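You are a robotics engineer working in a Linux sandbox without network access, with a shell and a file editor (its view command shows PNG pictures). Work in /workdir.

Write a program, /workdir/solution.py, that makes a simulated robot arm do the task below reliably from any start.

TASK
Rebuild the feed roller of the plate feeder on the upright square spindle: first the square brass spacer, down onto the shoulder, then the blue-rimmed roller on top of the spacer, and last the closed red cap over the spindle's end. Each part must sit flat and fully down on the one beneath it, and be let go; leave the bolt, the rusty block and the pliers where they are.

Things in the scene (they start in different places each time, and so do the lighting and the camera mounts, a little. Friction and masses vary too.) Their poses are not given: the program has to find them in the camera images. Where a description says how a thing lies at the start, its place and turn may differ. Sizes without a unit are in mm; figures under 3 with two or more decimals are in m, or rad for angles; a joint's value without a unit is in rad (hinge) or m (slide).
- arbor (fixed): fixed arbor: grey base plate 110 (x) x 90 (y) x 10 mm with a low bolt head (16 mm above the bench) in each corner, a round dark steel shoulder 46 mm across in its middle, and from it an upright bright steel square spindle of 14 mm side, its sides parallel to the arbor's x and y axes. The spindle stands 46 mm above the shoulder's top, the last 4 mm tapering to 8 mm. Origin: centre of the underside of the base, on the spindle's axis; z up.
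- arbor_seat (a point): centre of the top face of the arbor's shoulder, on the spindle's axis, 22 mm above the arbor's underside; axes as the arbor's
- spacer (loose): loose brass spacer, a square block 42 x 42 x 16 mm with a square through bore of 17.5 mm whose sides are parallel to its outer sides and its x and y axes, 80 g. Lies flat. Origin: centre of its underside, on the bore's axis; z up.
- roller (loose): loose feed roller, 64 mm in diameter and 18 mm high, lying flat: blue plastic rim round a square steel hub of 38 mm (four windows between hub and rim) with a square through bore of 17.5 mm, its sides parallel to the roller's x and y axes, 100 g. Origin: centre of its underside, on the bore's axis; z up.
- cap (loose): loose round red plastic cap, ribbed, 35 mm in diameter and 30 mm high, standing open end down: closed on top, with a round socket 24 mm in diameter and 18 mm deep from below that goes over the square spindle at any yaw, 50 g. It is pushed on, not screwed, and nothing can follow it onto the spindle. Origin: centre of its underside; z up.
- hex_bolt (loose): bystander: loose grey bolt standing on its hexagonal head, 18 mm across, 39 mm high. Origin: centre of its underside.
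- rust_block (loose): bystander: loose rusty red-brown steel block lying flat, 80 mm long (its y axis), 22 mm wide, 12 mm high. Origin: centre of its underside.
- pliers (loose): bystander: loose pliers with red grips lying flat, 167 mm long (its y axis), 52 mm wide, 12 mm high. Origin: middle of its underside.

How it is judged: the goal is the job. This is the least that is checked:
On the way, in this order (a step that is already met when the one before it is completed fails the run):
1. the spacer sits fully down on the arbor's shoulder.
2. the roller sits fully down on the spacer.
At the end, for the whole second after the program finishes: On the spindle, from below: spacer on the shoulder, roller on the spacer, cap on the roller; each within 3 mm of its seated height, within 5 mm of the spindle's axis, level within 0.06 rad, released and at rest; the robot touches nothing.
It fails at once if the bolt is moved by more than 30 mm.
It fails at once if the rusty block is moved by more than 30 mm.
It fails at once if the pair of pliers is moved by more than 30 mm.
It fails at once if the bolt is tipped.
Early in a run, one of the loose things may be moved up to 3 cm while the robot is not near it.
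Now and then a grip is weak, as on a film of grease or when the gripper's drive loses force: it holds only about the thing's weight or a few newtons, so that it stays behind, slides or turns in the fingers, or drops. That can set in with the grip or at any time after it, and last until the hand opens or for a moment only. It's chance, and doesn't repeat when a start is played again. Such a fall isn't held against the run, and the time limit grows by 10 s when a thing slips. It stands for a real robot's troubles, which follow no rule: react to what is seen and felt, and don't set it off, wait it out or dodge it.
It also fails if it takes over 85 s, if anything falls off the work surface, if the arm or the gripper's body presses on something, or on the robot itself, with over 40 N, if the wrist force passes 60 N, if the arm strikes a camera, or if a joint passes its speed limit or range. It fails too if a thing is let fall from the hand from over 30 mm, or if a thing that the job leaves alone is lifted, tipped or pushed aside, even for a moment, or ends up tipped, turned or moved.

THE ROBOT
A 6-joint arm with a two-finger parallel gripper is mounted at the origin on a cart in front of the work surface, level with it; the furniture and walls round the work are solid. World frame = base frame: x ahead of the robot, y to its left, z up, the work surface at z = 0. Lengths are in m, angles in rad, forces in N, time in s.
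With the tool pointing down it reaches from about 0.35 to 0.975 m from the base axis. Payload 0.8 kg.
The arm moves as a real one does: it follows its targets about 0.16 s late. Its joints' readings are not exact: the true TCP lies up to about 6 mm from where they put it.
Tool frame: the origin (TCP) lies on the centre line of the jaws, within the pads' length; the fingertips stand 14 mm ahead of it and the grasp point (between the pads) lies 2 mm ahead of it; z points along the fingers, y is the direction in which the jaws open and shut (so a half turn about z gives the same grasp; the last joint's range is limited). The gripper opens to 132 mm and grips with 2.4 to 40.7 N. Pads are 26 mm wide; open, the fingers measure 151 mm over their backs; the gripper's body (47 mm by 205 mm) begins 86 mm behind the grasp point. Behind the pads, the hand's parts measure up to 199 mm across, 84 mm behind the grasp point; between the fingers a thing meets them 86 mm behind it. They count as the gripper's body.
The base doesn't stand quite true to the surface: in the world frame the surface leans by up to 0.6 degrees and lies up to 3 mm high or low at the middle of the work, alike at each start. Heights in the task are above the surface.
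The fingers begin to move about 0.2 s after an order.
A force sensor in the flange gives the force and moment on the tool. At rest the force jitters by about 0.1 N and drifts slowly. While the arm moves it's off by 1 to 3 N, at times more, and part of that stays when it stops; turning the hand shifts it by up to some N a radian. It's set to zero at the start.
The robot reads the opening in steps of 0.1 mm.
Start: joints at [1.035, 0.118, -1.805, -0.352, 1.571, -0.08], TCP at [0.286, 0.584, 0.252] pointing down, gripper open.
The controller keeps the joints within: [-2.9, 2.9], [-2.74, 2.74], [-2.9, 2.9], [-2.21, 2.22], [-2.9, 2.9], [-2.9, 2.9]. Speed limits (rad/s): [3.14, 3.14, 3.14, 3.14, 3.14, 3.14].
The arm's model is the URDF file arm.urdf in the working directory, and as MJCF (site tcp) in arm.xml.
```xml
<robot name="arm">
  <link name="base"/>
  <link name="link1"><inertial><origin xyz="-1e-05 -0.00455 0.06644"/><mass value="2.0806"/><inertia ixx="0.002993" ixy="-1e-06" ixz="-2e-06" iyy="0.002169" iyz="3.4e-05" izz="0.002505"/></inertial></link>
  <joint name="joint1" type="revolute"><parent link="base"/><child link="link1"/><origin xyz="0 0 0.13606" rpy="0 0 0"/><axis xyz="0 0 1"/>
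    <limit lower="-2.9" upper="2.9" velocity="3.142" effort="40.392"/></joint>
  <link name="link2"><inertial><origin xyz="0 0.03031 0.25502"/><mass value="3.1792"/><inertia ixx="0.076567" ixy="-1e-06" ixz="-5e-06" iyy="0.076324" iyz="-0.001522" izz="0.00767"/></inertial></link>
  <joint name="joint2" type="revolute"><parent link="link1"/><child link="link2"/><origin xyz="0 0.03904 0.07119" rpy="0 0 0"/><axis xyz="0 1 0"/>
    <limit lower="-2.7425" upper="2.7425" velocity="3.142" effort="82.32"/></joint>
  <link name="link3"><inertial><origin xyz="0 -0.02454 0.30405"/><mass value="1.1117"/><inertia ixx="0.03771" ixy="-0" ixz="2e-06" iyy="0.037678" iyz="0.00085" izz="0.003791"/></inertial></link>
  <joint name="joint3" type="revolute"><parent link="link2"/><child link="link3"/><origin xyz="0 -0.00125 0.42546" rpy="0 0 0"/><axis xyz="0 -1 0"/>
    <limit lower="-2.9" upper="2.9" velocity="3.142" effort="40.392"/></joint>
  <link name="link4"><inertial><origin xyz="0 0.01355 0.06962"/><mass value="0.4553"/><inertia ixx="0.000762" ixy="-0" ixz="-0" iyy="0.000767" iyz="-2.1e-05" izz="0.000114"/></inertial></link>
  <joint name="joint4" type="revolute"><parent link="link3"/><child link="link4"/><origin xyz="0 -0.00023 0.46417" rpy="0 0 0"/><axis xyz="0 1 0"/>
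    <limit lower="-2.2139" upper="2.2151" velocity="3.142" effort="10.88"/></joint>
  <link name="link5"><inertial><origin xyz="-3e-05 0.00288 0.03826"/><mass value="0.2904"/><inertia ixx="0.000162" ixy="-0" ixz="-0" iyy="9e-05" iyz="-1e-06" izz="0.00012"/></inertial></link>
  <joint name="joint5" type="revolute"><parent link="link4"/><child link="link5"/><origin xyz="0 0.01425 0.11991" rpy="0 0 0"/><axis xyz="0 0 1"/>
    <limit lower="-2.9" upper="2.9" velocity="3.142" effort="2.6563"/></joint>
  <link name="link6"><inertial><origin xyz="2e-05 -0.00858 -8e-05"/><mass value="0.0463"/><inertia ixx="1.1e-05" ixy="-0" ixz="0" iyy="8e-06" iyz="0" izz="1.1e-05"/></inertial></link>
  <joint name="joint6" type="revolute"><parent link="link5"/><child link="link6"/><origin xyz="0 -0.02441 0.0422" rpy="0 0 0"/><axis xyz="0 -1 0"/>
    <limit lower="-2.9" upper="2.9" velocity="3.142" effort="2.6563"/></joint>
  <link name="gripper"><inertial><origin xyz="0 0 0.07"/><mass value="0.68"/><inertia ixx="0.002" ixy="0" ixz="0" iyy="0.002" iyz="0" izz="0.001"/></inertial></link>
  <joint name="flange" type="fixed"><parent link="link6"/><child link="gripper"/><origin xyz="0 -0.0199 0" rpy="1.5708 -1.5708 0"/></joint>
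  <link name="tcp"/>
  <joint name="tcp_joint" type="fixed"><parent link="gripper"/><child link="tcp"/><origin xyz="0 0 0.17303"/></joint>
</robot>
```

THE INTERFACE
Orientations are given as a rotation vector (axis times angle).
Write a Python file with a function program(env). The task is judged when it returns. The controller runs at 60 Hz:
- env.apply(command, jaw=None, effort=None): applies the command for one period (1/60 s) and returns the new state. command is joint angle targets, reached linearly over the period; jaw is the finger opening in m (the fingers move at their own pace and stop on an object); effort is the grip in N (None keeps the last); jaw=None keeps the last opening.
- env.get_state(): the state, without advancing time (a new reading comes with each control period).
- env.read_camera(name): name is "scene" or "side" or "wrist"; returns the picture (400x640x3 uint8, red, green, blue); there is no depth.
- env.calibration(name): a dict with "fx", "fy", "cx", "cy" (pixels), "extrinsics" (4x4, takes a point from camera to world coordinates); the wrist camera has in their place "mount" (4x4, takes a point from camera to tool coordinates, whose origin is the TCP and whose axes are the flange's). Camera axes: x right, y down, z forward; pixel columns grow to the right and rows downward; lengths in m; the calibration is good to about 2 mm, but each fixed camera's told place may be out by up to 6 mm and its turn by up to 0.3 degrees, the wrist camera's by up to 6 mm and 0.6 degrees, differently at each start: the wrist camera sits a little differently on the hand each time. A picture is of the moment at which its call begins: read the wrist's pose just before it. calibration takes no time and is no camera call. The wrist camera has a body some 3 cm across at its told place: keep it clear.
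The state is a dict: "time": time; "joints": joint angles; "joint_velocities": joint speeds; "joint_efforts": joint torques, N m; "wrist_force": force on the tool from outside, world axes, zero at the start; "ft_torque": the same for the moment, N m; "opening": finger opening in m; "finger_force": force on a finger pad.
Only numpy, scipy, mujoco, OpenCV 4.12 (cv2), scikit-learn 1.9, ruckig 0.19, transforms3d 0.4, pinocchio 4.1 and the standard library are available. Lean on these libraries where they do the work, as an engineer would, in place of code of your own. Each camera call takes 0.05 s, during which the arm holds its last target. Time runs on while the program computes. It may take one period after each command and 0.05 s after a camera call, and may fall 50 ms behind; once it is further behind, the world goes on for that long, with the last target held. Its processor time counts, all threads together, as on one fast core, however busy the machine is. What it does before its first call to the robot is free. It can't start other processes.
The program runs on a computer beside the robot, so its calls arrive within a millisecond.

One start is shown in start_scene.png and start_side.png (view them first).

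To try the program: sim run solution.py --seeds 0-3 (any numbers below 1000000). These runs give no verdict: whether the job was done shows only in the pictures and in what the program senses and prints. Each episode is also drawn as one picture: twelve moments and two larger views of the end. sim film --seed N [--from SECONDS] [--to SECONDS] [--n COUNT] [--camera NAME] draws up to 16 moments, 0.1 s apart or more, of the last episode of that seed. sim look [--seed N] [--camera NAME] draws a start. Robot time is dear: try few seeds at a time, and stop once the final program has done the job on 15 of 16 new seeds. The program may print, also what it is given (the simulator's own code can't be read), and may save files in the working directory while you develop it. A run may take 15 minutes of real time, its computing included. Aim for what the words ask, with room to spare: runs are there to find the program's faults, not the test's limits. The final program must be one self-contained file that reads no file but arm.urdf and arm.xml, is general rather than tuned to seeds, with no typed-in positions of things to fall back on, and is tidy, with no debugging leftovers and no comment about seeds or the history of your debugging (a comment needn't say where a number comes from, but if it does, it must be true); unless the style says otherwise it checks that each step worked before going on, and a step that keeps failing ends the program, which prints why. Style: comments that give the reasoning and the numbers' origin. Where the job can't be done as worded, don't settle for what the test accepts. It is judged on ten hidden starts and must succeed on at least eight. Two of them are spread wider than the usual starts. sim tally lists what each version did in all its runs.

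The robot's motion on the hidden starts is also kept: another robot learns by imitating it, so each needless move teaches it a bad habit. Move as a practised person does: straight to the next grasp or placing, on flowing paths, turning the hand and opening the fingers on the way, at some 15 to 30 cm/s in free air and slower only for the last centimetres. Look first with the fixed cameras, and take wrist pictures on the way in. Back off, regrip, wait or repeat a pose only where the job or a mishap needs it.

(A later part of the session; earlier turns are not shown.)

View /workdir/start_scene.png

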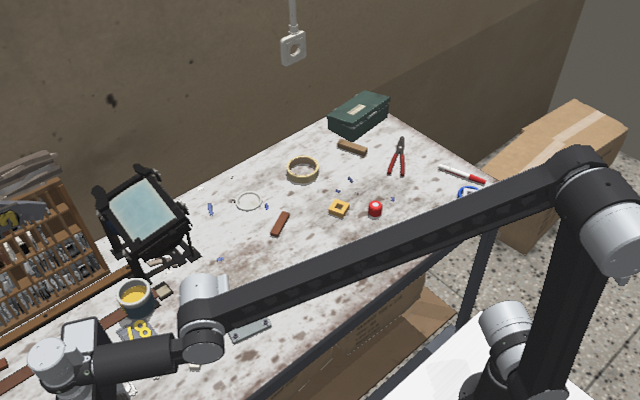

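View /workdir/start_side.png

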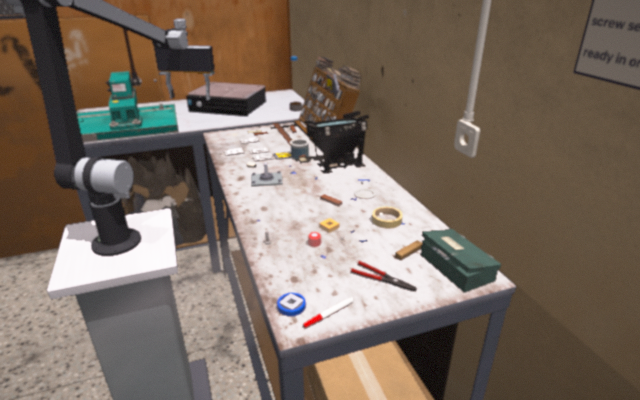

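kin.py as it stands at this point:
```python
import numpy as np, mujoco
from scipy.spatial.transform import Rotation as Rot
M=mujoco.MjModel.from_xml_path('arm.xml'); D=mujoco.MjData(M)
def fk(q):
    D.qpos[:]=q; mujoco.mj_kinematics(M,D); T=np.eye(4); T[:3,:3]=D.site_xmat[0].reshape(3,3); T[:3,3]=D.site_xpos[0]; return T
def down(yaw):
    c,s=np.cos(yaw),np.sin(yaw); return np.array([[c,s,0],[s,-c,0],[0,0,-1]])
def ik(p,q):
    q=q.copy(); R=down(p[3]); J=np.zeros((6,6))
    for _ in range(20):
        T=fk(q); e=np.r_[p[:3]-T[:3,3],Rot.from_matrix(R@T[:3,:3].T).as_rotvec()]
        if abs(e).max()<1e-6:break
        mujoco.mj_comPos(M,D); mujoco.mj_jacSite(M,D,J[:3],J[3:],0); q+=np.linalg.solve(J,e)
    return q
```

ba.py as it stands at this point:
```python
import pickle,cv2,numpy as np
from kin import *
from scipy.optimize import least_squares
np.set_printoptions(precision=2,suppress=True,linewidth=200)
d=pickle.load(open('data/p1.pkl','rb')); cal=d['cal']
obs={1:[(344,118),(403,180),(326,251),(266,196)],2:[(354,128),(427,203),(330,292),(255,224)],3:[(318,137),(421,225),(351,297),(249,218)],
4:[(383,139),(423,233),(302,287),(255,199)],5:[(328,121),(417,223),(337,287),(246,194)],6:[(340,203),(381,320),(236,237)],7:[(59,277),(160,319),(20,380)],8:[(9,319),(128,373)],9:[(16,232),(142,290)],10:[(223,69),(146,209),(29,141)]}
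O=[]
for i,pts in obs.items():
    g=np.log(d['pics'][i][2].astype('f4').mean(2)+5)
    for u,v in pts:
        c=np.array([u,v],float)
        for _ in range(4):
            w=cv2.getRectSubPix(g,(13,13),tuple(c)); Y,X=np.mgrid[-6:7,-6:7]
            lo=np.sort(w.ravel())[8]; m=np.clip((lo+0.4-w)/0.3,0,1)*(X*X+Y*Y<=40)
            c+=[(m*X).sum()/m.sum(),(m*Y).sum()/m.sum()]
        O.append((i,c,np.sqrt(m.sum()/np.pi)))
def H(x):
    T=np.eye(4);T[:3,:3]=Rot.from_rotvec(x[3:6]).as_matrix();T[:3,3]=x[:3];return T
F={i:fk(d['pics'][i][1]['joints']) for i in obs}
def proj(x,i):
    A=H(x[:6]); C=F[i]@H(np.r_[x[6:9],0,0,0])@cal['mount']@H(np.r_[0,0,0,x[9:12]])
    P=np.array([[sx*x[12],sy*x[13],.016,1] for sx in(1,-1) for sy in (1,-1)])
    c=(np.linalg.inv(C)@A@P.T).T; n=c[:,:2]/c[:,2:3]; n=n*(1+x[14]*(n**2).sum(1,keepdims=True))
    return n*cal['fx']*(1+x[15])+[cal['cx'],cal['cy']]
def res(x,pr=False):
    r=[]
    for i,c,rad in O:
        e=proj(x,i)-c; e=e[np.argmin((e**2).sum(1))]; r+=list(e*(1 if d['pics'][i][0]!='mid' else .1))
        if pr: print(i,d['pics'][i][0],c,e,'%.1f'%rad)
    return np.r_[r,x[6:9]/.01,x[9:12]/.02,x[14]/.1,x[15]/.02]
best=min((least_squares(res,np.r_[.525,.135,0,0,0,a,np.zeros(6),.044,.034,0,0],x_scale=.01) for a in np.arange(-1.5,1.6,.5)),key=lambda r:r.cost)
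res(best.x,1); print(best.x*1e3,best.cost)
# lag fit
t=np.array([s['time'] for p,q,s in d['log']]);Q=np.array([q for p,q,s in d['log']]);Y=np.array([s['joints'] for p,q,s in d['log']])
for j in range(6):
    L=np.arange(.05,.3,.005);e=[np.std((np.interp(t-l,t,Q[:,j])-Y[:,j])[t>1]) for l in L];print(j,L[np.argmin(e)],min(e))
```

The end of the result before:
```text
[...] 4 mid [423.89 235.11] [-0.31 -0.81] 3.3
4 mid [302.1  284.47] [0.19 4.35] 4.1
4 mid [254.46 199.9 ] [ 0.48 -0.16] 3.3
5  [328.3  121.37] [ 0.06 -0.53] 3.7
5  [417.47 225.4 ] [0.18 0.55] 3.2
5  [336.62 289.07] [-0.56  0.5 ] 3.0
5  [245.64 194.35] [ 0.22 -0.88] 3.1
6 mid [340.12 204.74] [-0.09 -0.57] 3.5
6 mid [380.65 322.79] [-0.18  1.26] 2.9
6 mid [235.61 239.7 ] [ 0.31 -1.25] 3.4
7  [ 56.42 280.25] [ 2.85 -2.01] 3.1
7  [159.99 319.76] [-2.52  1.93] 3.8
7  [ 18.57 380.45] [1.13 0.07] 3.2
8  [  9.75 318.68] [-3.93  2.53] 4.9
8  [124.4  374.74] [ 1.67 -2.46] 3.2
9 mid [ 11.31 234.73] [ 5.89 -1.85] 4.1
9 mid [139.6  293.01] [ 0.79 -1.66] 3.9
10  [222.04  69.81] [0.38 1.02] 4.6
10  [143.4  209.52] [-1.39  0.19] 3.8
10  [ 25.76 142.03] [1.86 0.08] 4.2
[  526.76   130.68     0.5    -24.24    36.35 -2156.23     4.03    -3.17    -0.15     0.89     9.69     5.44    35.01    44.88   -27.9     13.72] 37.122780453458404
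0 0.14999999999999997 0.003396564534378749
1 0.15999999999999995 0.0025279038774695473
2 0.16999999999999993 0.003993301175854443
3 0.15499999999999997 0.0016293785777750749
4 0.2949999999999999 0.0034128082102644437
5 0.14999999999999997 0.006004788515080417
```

```bash
cd /workdir; cat > vis0.py <<'E'
import numpy as np, cv2
from scipy.spatial.transform import Rotation
def pose(p=(0,0,0),r=(0,0,0)):
    T=np.eye(4); T[:3,:3]=cv2.Rodrigues(np.array(r,float))[0]; T[:3,3]=p; return T
def carry(T,P): return P@T[:3,:3].T+T[:3,3]
class View:
    def __init__(s,rgb,cal,T,k1=0):
        s.rgb=rgb.astype('f4'); s.f=np.array([cal['fx'],cal['fy']]); s.c=np.array([cal['cx'],cal['cy']]); s.T=T; s.k1=k1
    def project(s,P):
        c=(P-s.T[:3,3])@s.T[:3,:3]; n=c[...,:2]/c[...,2:]
        return n*(1+s.k1*(n**2).sum(-1,keepdims=True))*s.f+s.c
    def sample(s,uv): return cv2.remap(s.rgb,uv.astype('f4'),None,cv2.INTER_LINEAR,borderMode=cv2.BORDER_REPLICATE)
def ring(r,z,n=32,at=(0,0)):
    a=np.arange(n)*2*np.pi/n; return np.c_[at[0]+r*np.cos(a),at[1]+r*np.sin(a),np.full(n,z)]
def rect(a,b,z): return np.array([[a,b,z],[-a,b,z],[-a,-b,z],[a,-b,z]])
def dark(c): return -np.log(c.sum(-1)+15)
def cool(c): return 8*(c[...,2]-c[...,0])/(c.sum(-1)+15)
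def outline(view,T,V,step=5):
    uv=view.project(carry(T,V)); h=cv2.convexHull(uv.astype('f4'),returnPoints=False)[:,0]; h=np.r_[h,h[0]]
    d=np.diff(uv[h],axis=0); l=np.hypot(*d.T); s=np.r_[0,np.cumsum(l)]
    n=max(10,int(s[-1]/step)); t=(np.arange(n)+.5)*s[-1]/n; k=np.searchsorted(s,t)-1; w=((t-s[k])/l[k])[:,None]
    return V[h[k]]*(1-w)+V[h[k+1]]*w, np.c_[d[k,1],-d[k,0]]/l[k,None]
def edges(view,uv,n,chan,thr,reach):
    o=np.arange(-reach-1.5,reach+1.6,.5); p=chan(view.sample(uv[:,None]+o[:,None]*n[:,None]))
    g=p[:,:-4]+p[:,1:-3]-p[:,3:-1]-p[:,4:]; g/=2
    pk=(g[:,1:-1]>=g[:,:-2])&(g[:,1:-1]>g[:,2:])
    k=np.argmax(np.where(pk,g[:,1:-1],-9),1)+1; i=np.arange(len(k)); a,b,c=g[i,k-1],g[i,k],g[i,k+1]
    return o[k+2]+.25*(a-c)/np.minimum(a-2*b+c,-1e-6),(b>thr)&pk.any(1)
E
cat > ba.py <<'E'
import pickle,sys
from kin import fk
from vis0 import *
from scipy.optimize import least_squares
np.set_printoptions(precision=2,suppress=True,linewidth=200)
d=pickle.load(open('data/p1.pkl','rb')); cal=d['cal']
def yellow(c): return (c[...,0]+c[...,1]-2*c[...,2])/(c.sum(-1)+15)
SH=[(np.r_[rect(.055,.045,0),rect(.055,.045,.01)],cool,.08),(np.r_[ring(.023,.01),ring(.023,.022)],dark,.25)]+[(ring(.0024,.016,12,(x,y)),dark,.25) for x in(-.045,.045) for y in(-.035,.035)]
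idx=list(range(1,11)); F={i:fk(d['pics'][i][1]['joints']) for i in idx}
V={i:View(d['pics'][i][2],cal,F[i]) for i in idx}
def setv(x,i):
    v=V[i]; v.T=pose(x[16+3*(i-1):][:3])@F[i]@pose(x[6:9])@cal['mount']@pose(r=x[9:12]); v.k1=x[12]; v.f=cal['fx']*(1+x[13])*np.ones(2); v.c=np.array([cal['cx'],cal['cy']])+x[14:16]*1e3; return v
x=np.r_[.527,.131,0,0,0,-2.156+np.pi/2,.004,-.003,0,0,0.005,0.005,0,0,0,0,np.zeros(30)]
for reach in(8,5,3,2,2):
    O=[]
    for i in idx:
        v=setv(x,i);A=pose(x[:3],x[3:6])
        for k,(Vx,ch,thr) in enumerate(SH):
            P,n=outline(v,A,Vx); uv=v.project(carry(A,P)); o,ok=edges(v,uv,n,ch,thr,reach); ok&=(uv>4).all(1)&(uv<[636,396]).all(1)
            O.append((i,P[ok],n[ok],(uv+o[:,None]*n)[ok],k))
    def res(x,pr=0):
        A=pose(x[:3],x[3:6]); [setv(x,i) for i in idx]
        r=[((V[i].project(carry(A,P))-m)*n).sum(1) for i,P,n,m,k in O]
        if pr:
            for k in range(6): 
                a=np.concatenate([a for a,o in zip(r,O) if o[4]==k]);print(k,len(a),np.median(a),np.median(abs(a)))
        return np.r_[np.concatenate(r),x[6:9]/.05,x[9:12]/.1,x[12]/.3,x[13]/.1,x[14:16]/.005,np.tile(x[16:]/.005,9)]
    x=least_squares(res,x,x_scale=.01,loss='cauchy',f_scale=.4).x
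res(x,1);print(x[:16]*1e3);print(x[16:].reshape(-1,3)*1e3); print(pose(x[:3],x[3:6])[:3,2]*1e3)
np.save('data/ba.npy',x)
ims=[]
for i in (1,2,3,5,7,10):
    im=d['pics'][i][2].copy()
    for j,P,n,m,k in O:
        if j==i:
            for p in m: im[min(399,int(round(p[1]))),int(round(p[0]))]=(255,0,0)
    ims.append(im)
cv2.imwrite('m1.png',np.vstack([np.hstack(ims[i:i+3]) for i in (0,3)])[...,::-1])
E
python ba.py
```

View /workdir/m1.png

```text
0 953 0.04762998243430253 0.14742935644591887
1 190 0.09402687731291878 0.7761351165588208
2 68 0.4013740187128396 1.0387065425163708
3 67 0.3309978513168292 0.8840529835415404
4 97 -0.042305594141776766 0.38357801048216
5 79 0.1604982290273866 0.5987224026028581
[ 527.    130.74    7.17    8.2    -0.06 -584.67    3.87   -3.97   -2.26   -1.86    6.53    8.02   -7.51  -15.23   -2.59   -0.49]
[[-0.26  0.54 -0.4 ]
 [-0.17  0.31  0.31]
 [-0.1  -0.02  0.29]
 [ 0.05  0.43  0.7 ]
 [ 0.01  0.45  0.03]
 [ 0.18  0.16  0.2 ]
 [ 0.25 -0.44 -1.21]
 [ 0.67 -0.76 -0.73]
 [ 0.35 -0.87  0.24]
 [-1.24  0.03  0.23]]
[ -2.39  -7.72 999.97]
```

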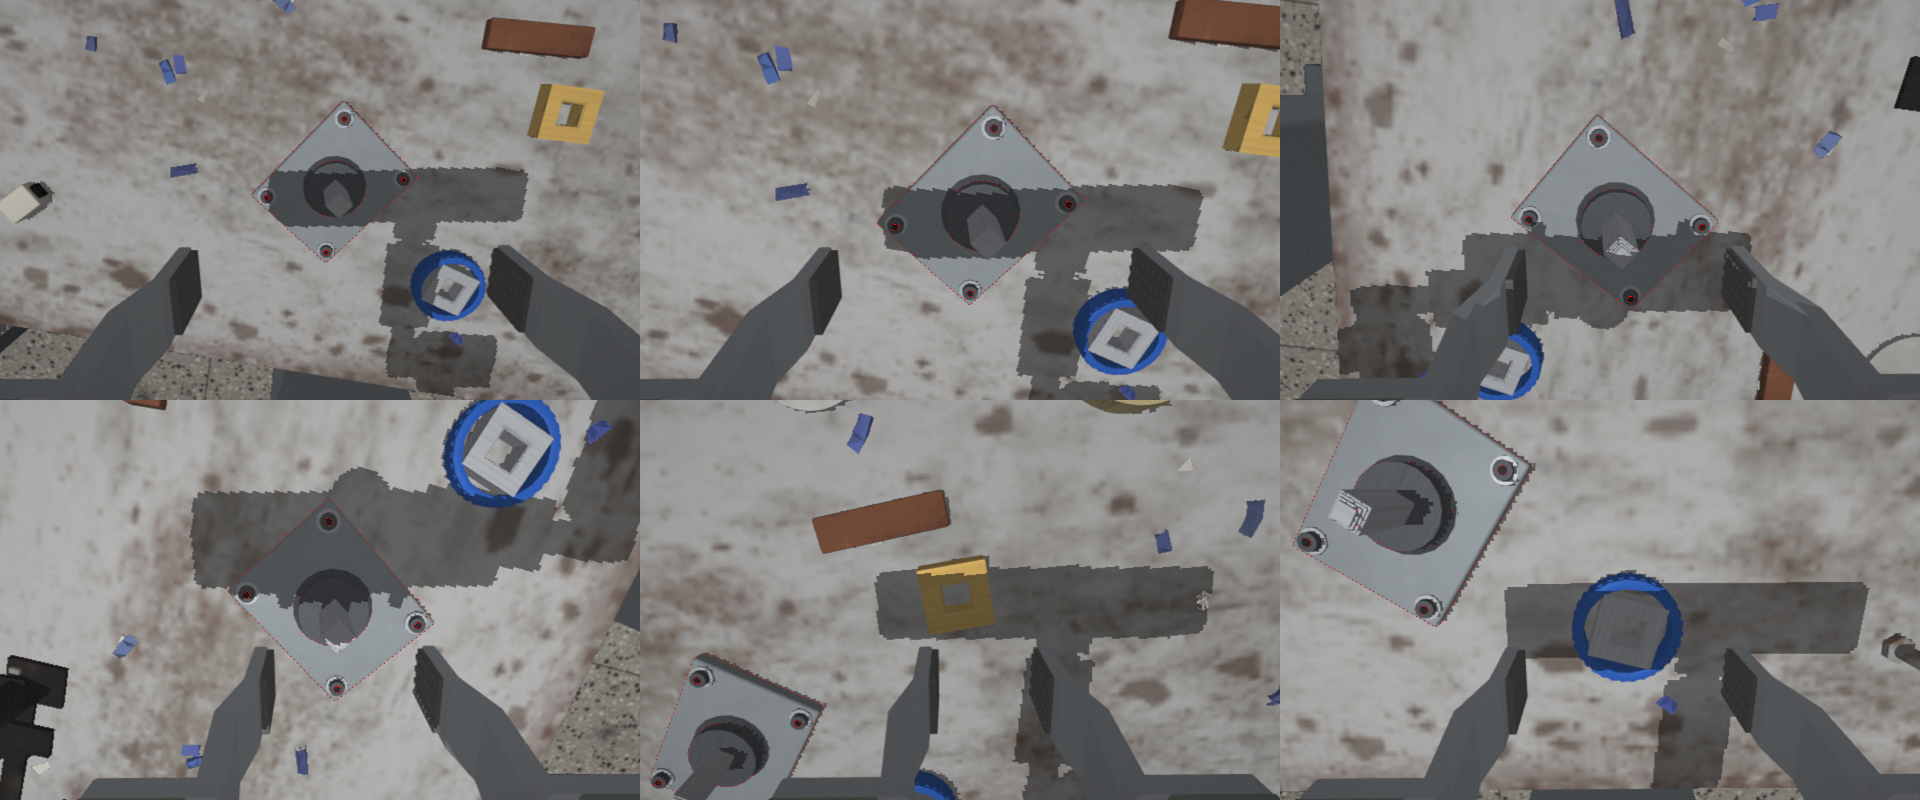

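```bash
cd /workdir; cat > ba.py <<'E'
import pickle,sys
from kin import fk
from vis0 import *
from scipy.optimize import least_squares
np.set_printoptions(precision=2,suppress=True,linewidth=200)
d=pickle.load(open('data/p1.pkl','rb')); cal=d['cal']
def yellow(c): return (c[...,0]+c[...,1]-2*c[...,2])/(c.sum(-1)+15)
def bright(c): return -dark(c)
# sign: channel is high inside
def shapes(g): return [(np.r_[rect(.055,.045,0),rect(.055,.045,.01)],cool,.08),(np.r_[ring(g[0],.01),ring(g[0],g[1]),ring(.023,.022)],dark,.25)]+[(ring(g[2],g[3],12,(x*g[4],y*g[5])),dark,.25) for x in(-1,1) for y in(-1,1)]
def outline2(view,T,V,step=5):
    uv=view.project(carry(T,V)); h=cv2.convexHull(uv.astype('f4'),returnPoints=False)[:,0]; h=np.r_[h,h[0]]
    d=np.diff(uv[h],axis=0); l=np.hypot(*d.T); s=np.r_[0,np.cumsum(l)]
    n=max(10,int(s[-1]/step)); t=(np.arange(n)+.5)*s[-1]/n; k=np.searchsorted(s,t)-1; w=((t-s[k])/l[k])
    W=np.zeros((n,len(V)));W[np.arange(n),h[k]]=1-w;W[np.arange(n),h[k+1]]+=w
    nn=np.c_[d[k,1],-d[k,0]]/l[k,None]
    assert ((W@uv-uv.mean(0))*nn).sum()>0
    return W,-nn
idx=list(range(1,11)); F={i:fk(d['pics'][i][1]['joints']) for i in idx}
V={i:View(d['pics'][i][2],cal,F[i]) for i in idx}
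def setv(x,i):
    v=V[i]; v.T=pose(x[16+3*(i-1):][:3])@F[i]@pose(x[6:9])@cal['mount']@pose(r=x[9:12]); v.k1=x[12]; v.f=cal['fx']*(1+x[13])*np.ones(2); v.c=np.array([cal['cx'],cal['cy']])+x[14:16]*1e3; return v
for free in (1e-3,1):
  x=np.r_[.527,.131,0.003,0,0,-2.156+np.pi/2,.004,-.003,0,0,0.005,0.005,0,0,0,0,np.zeros(30),.025,.012,.0024,.016,.045,.035]
  for reach in(8,5,3,2,2):
    O=[]
    for i in idx:
        v=setv(x,i);A=pose(x[:3],x[3:6])
        for k,(Vx,ch,thr) in enumerate(shapes(x[46:])):
            W,n=outline2(v,A,Vx); uv=v.project(carry(A,W@Vx)); o,ok=edges(v,uv,n,ch,thr,reach); ok&=(uv>4).all(1)&(uv<[636,396]).all(1)
            O.append((i,W[ok],n[ok],(uv+o[:,None]*n)[ok],k))
    def res(x,pr=0):
        A=pose(x[:3],x[3:6]); [setv(x,i) for i in idx]; S=shapes(x[46:])
        r=[((V[i].project(carry(A,W@S[k][0]))-m)*n).sum(1) for i,W,n,m,k in O]
        if pr:
            for k in range(6): 
                a=np.concatenate([a for a,o in zip(r,O) if o[4]==k]);print(k,len(a),np.median(a),np.median(abs(a)))
        return np.r_[np.concatenate(r),x[6:9]/.05,x[9:12]/.1,x[12]/.3/free,x[13]/.1/free,x[14:16]/.02/free,np.tile(x[16:46]/.005,9)]
    x=least_squares(res,x,x_scale=.01,loss='soft_l1' if reach>3 else 'cauchy',f_scale=.4,max_nfev=30).x
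  res(x,1);print(x[:16]*1e3);print(x[16:46].reshape(-1,3).T*1e3); print(pose(x[:3],x[3:6])[:3,2]*1e3,x[46:]*1e3)
  np.save('data/ba%d.npy'%free,x)
E
time python ba.py
```

```text
0 8 -0.0010062339194529743 0.7273465545468787
1 139 -0.020000337122345092 0.30039566003866536
2 33 0.03599675881928237 0.38736007306703824
3 36 0.0431038234786977 0.2617391014364574
4 42 -0.038158576900424804 0.4432580315528379
5 36 0.055144732249220715 0.3549934403809585
[ 526.47  130.34   17.67   -3.29   -3.98 -588.45    3.21   -4.2    -7.17   -5.21   15.08    9.96    0.     -0.      0.     -0.  ]
[[ 0.14 -0.37 -0.28 -0.12 -0.78  0.7   0.39  0.1   0.04  0.16]
 [ 0.19 -0.37  0.02 -0.41  0.33  0.19 -0.12 -0.91 -0.1   1.91]
 [ 0.58  0.23  0.55  0.27 -0.94 -0.36 -0.18 -0.64 -0.16  0.53]]
[ -2.82   4.24 999.99] [20.18 72.41 -1.91  3.44 45.96 35.76]
0 10 0.22951556322827946 0.990739998244153
1 138 -0.05493005559945047 0.31507749281531927
2 35 -0.031152643827058707 0.2654782988693904
3 34 0.052372978461379144 0.28565938792432527
4 41 -0.08167623044380837 0.33902631679831374
5 34 0.0852910275747757 0.33551161944639896
[ 526.68  130.52   24.76    4.31   -5.02 -592.39    0.41   -1.68   -5.38   14.44   11.16   11.24   -4.6   -43.36    2.05   -7.19]
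[[ 0.13 -0.25 -0.25 -0.22 -0.68  0.53  0.74 -0.25  0.1   0.19]
 [-0.37 -0.31 -0.03 -0.07  0.29  0.23 -0.33 -0.76  0.24  2.25]
 [ 0.45 -0.02  0.33  0.48 -0.46 -0.49 -0.74 -0.3   0.18  0.51]]
[ -5.97  -2.62 999.98] [20.1  59.22 -1.83  3.87 46.12 36.05]

real	0m15.538s
user	0m59.347s
sys	0m0.096s
```

```bash
cd /workdir; export OMP_NUM_THREADS=1 OPENBLAS_NUM_THREADS=1; sed -i 's/return W,-nn/return W,nn/' ba.py; time python ba.py
```

```text
0 953 0.009553490190083107 0.19212841630691185
1 393 0.019273306067080543 0.22158531223398195
2 71 0.15832855970051524 0.42091131553819144
3 76 0.01158877297934128 0.3758579637855961
4 103 -0.07770920493284006 0.4278423832878329
5 88 -0.038259721465984844 0.38391317350782755
[ 526.89  130.76    0.44    1.32   -0.94 -584.76    6.07   -2.17    0.33   -6.77    6.55    7.06   -0.06    0.     -0.      0.  ]
[[ 0.19 -0.29 -0.27 -0.2  -0.02  0.13  0.74  0.89  0.01 -1.44]
 [ 0.28  0.38 -0.01  0.46  0.64  0.35 -0.9  -1.02 -0.64  0.17]
 [ 0.31  0.08  0.23  0.48 -0.43 -0.33 -0.08 -0.24 -0.18  0.15]]
[  -1.27   -0.98 1000.  ] [26.48 11.1   5.7  12.97 45.55 35.31]
0 953 0.019526190522774704 0.16437028822038152
1 393 0.01320961534659312 0.2385672418210757
2 71 0.1261288634331263 0.38131073632934276
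3 76 -0.031361251548374706 0.368126748368921
4 104 -0.051426549170605206 0.4582135538602642
5 88 -0.08651272747373187 0.3246488030271905
[ 526.93  130.73    2.22    3.55   -1.01 -583.28    5.66   -3.57   -0.65   -5.85    7.9     6.14   -7.31   -1.61   -1.44   -0.04]
[[ 0.12 -0.22 -0.2  -0.12 -0.02  0.18  0.5   0.84  0.01 -1.37]
 [ 0.5   0.31 -0.02  0.4   0.53  0.28 -0.54 -1.05 -0.59 -0.03]
 [ 0.53  0.4   0.5   0.76 -0.04 -0.04 -0.8  -0.58 -0.58 -0.19]]
[ -1.95  -3.06 999.99] [26.48 11.03  5.7  12.98 45.53 35.33]

real	0m9.740s
user	0m9.584s
sys	0m0.104s
```

```bash
cd /workdir; cat > v3.py <<'E'
import pickle
from kin import fk
from vis0 import *
d=pickle.load(open('data/p1.pkl','rb')); cal=d['cal']; x=np.load('data/ba0.npy')
ims=[]
for z in (.010,.016):
  for i in (2,3,10):
    v=View(d['pics'][i][2],cal,pose(x[16+3*(i-1):][:3])@fk(d['pics'][i][1]['joints'])@pose(x[6:9])@cal['mount']@pose(r=x[9:12]))
    Y,X=np.mgrid[-250:250,-300:300]*.0002
    im=np.clip(v.sample(v.project(carry(pose(x[:3],x[3:6]),np.stack([X,Y,X*0+z],-1))))*1.6,0,255).astype('u1')
    for a in(-1,1):
        for b in(-1,1): cv2.drawMarker(im,(300+a*230,250+b*180),(255,0,0),0,8)
    cv2.circle(im,(300,250),132,(0,255,0)); cv2.rectangle(im,(25,25),(575,475),(0,255,0))
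    ims.append(im)
cv2.imwrite('m1.png',np.vstack([np.hstack(ims[i:i+3]) for i in (0,3)])[...,::-1])
# fingers: rectify on the planes x=13mm (front) and y=pad face
ims=[]
Mt=pose(x[6:9])@cal['mount']@pose(r=x[9:12])
for plane in 'xy':
  for i,sg in ((1,-1),(1,1),(12,-1),(12,1),(10,-1),(10,1)):
    v=View(d['pics'][i][2],cal,Mt); h=d['pics'][i][1]['opening']/2
    Z,U=np.mgrid[-600:200,-160:160]*.0001
    P=np.stack([U*0+.013,sg*(h+.01+U),Z],-1) if plane=='x' else np.stack([U,U*0+sg*h,Z],-1)
    im=np.clip(v.sample(v.project(P))*2.,0,255).astype('u1')
    for a in range(10,320,50):
        for b in range(0,800,50): cv2.circle(im,(a,b),1 if (b!=600) else 2,(255,0,0),-1)
    ims.append(im)
cv2.imwrite('m2.png',np.vstack([np.hstack(ims[i:i+6]) for i in (0,6)])[...,::-1])
E
python v3.py
```

View /workdir/m1.png

View /workdir/m2.png

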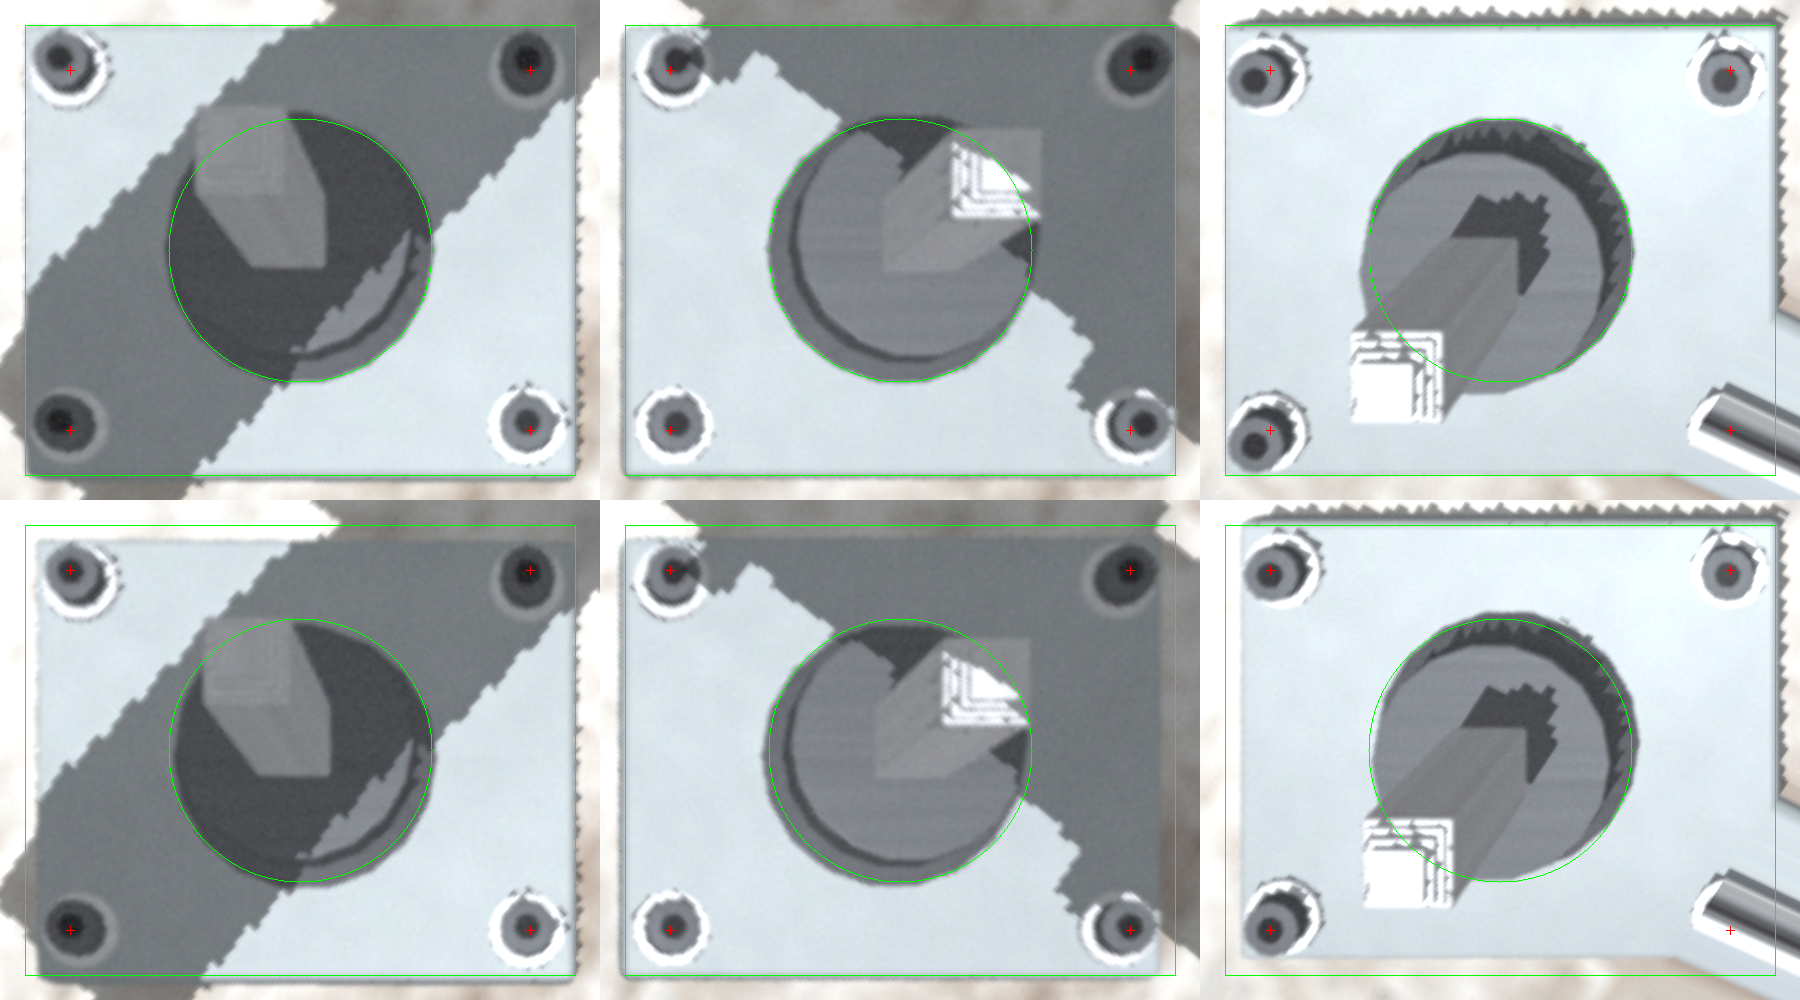

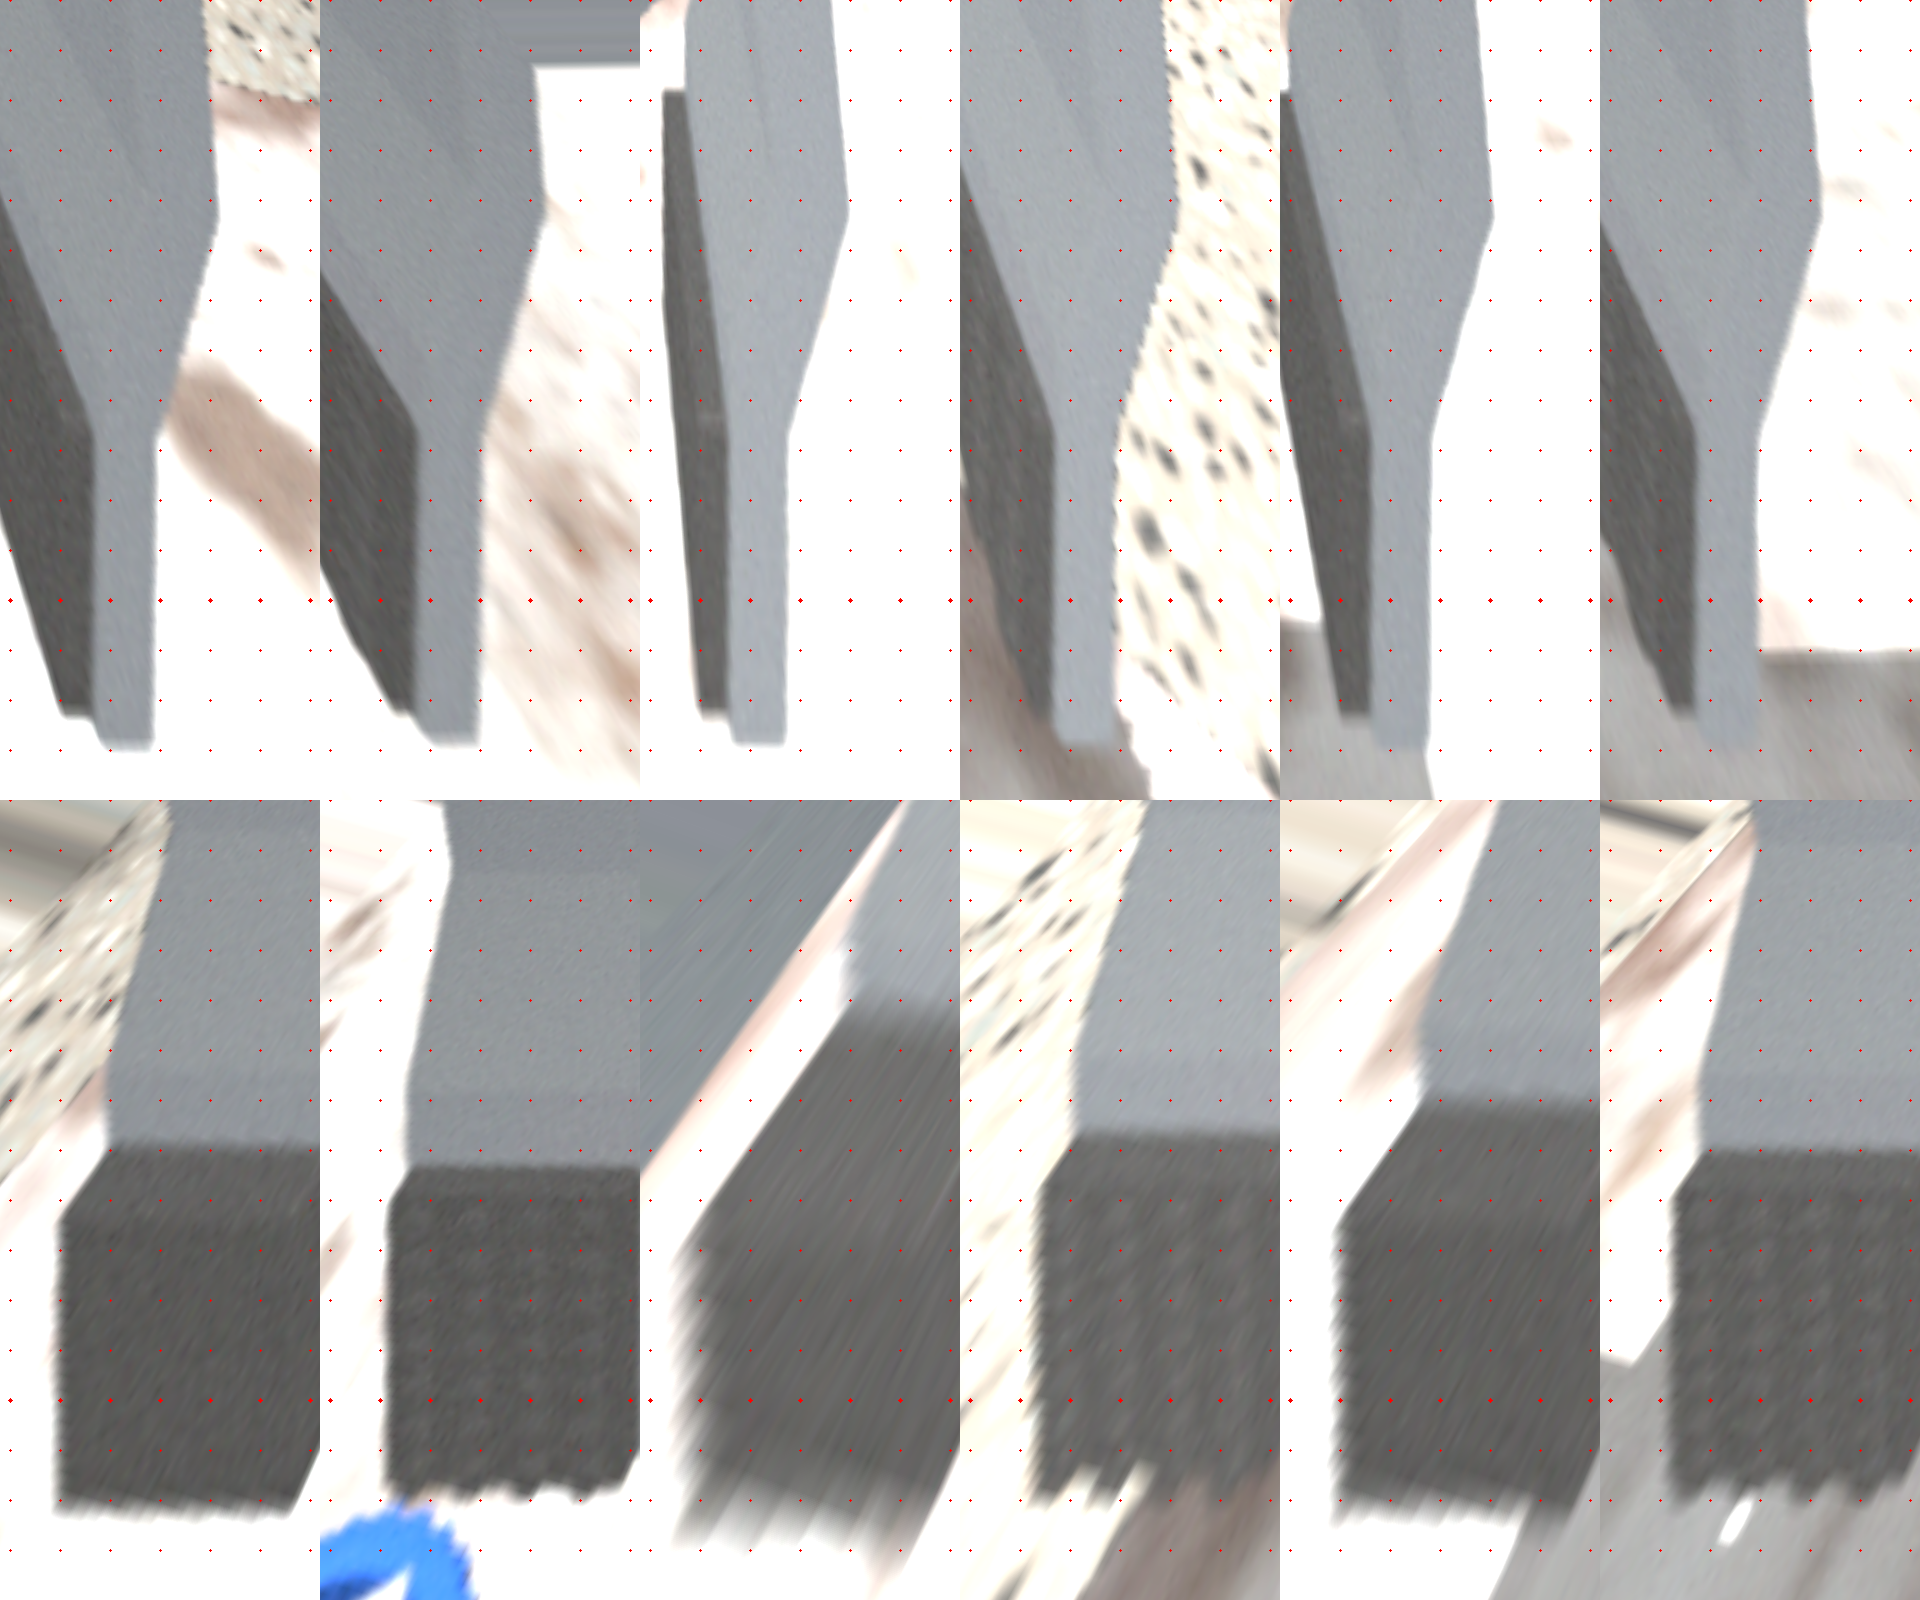

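```bash
cd /workdir; export OMP_NUM_THREADS=1 OPENBLAS_NUM_THREADS=1; cat > ba2.py <<'E'
exec(open('ba.py').read().split('idx=list')[0])
idx=range(len(d['pics'])); V={i:View(d['pics'][i][2],cal,np.eye(4)) for i in idx}
def fing(g,h,s):
    pad=np.array([[a*g[0],s*(h+y),z] for a in(-1,1) for y in g[1:3] for z in g[3:5]])
    back=np.array([[.013,s*(h+y),z] for y,z in[(.004,.014),(.0095,.014),(.0095,g[5]),(g[6],-.036)]])
    return pad,back
def mount(x): return pose(x[:3])@cal['mount']@pose(r=x[3:6])
xb=np.load('data/ba0.npy')
for rs in (.1,.0001):
  x=np.r_[xb[6:12],.0115,0,.003,-.018,.013,-.016,.015]
  for reach in(4,3,2,2):
    O=[]
    for i in idx:
        v=V[i];v.T=mount(x)
        for s in(-1,1):
            pad,back=fing(x[6:],d['pics'][i][1]['opening']/2,s)
            W,n=outline2(v,np.eye(4),pad); L=[(W,n,0)]
            for k,m in((0,2),(1,8),(2,8)):
                w=(np.arange(m)+.5)/m;W=np.zeros((m,4));W[:,k]=1-w;W[:,k+1]=w;e=np.diff(v.project(back),axis=0)[k];e/=np.hypot(*e)
                L.append((W,np.tile([s*e[1],-s*e[0]],(m,1)),1))
            for W,n,k in L:
                uv=v.project(W@(pad,back)[k]);o,ok=edges(v,uv,n,dark,.2,reach);O.append((i,s,k,W[ok],n[ok],(uv+o[:,None]*n)[ok]))
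    def rr(x,O):
        Mt=mount(x)
        for i in idx: V[i].T=Mt
        return np.concatenate([((V[i].project(W@fing(x[6:],d['pics'][i][1]['opening']/2,s)[k])-m)*n).sum(1) for i,s,k,W,n,m in O])
    res=lambda x:np.r_[rr(x,O),(x[3:6]-xb[9:12])/rs]
    x=least_squares(res,x,x_scale=.01,loss='cauchy',f_scale=.4,max_nfev=30).x
  print(x*1e3,np.median(abs(res(x))),len(res(x)), 'tcp disagreement',(mount(x)@np.linalg.inv(mount(xb[6:12])))[:3,3]*1e3)
for i in idx:
    Oi=[o for o in O if o[0]==i]; y=least_squares(lambda y:np.r_[rr(np.r_[y,x[6:]],Oi),y[3:]/.02],x[:6],x_scale=.01,loss='cauchy',f_scale=.4).x; print(i,y*1e3,(mount(y)@np.linalg.inv(mount(x)))[:3,3]*1e3)
t=np.array([s['time'] for p,q,s in d['log']]);Q=np.array([q for p,q,s in d['log']]);Y=np.array([s['joints'] for p,q,s in d['log']])
k=np.round(t*60).astype(int);K=np.arange(k[0],k[-1]+1);U=Q[np.searchsorted(k,K,'right')-1]
from scipy.signal import lfilter
def lp(u,tau): a=np.exp(-1/60/max(tau,1e-3)); return lfilter([1-a],[1,-a],u-u[0])+u[0]
for j in range(6):
    def f(p):
        r=lp(lp(np.interp(K-p[0]*60,K,U[:,j]),p[1]),p[2]); v=np.gradient(r)*60; a=np.gradient(v)*60
        w=p[3]*np.tanh(v/.01)+p[4]*v+p[6]*a; w=lp(w-lp(w,p[5]),p[7])
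        return ((r-w)[k-k[0]]-Y[:,j])[t>1.2]
    r=least_squares(f,[.05,.05,.04,.002,.01,.17,0,.03],x_scale=.01);print(j,r.x*1e3,np.std(r.fun)*1e3)
E
python ba2.py
mkdir -p looks; for s in $(seq 10 69); do for c in side scene; do f=$(sim look --seed $s --camera $c | cut -d' ' -f2); mv $f looks/${c}_$s.png; done; done; ls looks | wc -l
```

```text
[  4.9   -1.77   4.78 -11.64   2.87   5.97  11.68   0.05   2.78 -14.53  14.09 -20.03  14.05] 0.17835892032308195 1199 tcp disagreement [-1.92 -0.19  4.09]
[  4.22  -1.67   4.14  -6.77   2.21   6.04  11.71   0.09   2.78 -14.72  13.96 -20.51  13.81] 0.17915461284416562 1203 tcp disagreement [-1.85 -0.2   3.88]
0 [ 4.57 -0.24  4.18 -8.57 -4.6   7.84] [ 0.04  0.22 -0.03]
1 [ 4.65 -0.23  4.26 -9.22 -4.58  8.19] [ 0.01  0.22 -0.  ]
2 [ 4.46 -0.55  4.14 -7.79 -3.02  7.56] [ 0.05  0.19 -0.02]
3 [ 4.22 -0.66  4.17 -6.97 -3.07  7.67] [-0.07  0.07  0.07]
4 [ 4.4  -1.52  4.17 -7.86  1.33  6.22] [ 0.01 -0.01 -0.05]
5 [ 4.08 -1.53  3.99 -5.6   1.16  5.6 ] [ 0.04 -0.02 -0.03]
6 [ 3.86 -1.36  3.6  -3.56 -0.26  5.53] [ 0.12 -0.08 -0.24]
7 [ 4.12 -1.45  3.86 -5.78  1.06  7.71] [ 0.02 -0.04 -0.19]
8 [ 4.29 -1.34  4.25 -7.44  0.59  7.14] [-0.06  0.01  0.07]
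9 [ 4.57 -0.9   4.37 -9.09 -1.63  8.04] [-0.04  0.05  0.08]
10 [ 4.45 -1.18  4.37 -8.47 -0.16  7.42] [-0.06  0.04  0.11]
11 [ 4.18 -1.69  3.91 -5.85  2.17  5.97] [ 0.09 -0.03 -0.15]
12 [ 3.95 -1.81  3.76 -4.37  2.99  6.51] [ 0.08 -0.03 -0.2 ]
0 [78.02 42.36 42.37 -0.07 88.86 69.1  -4.57 69.12] 2.9208705746491948
1 [ 74.    50.89  50.89 795.48  93.85 -13.1  -38.18 804.32] 2.2051352552305294
2 [ 27.41  29.27 122.34  23.95 -61.95 366.1   18.19 807.99] 2.586258259109951
3 [ 21.89 -52.89 142.72   2.43  -4.9  850.97   8.68 276.68] 0.6388868785124672
4 [  198.57   -34.33   -32.06  2911.74    23.21   537.96 -2451.04   -29.98] 3.4095563734028578
5 [ 61.29  95.62  -3.33  -1.16  11.11 310.59  -0.16 -14.  ] 1.3836264247521608
120
```

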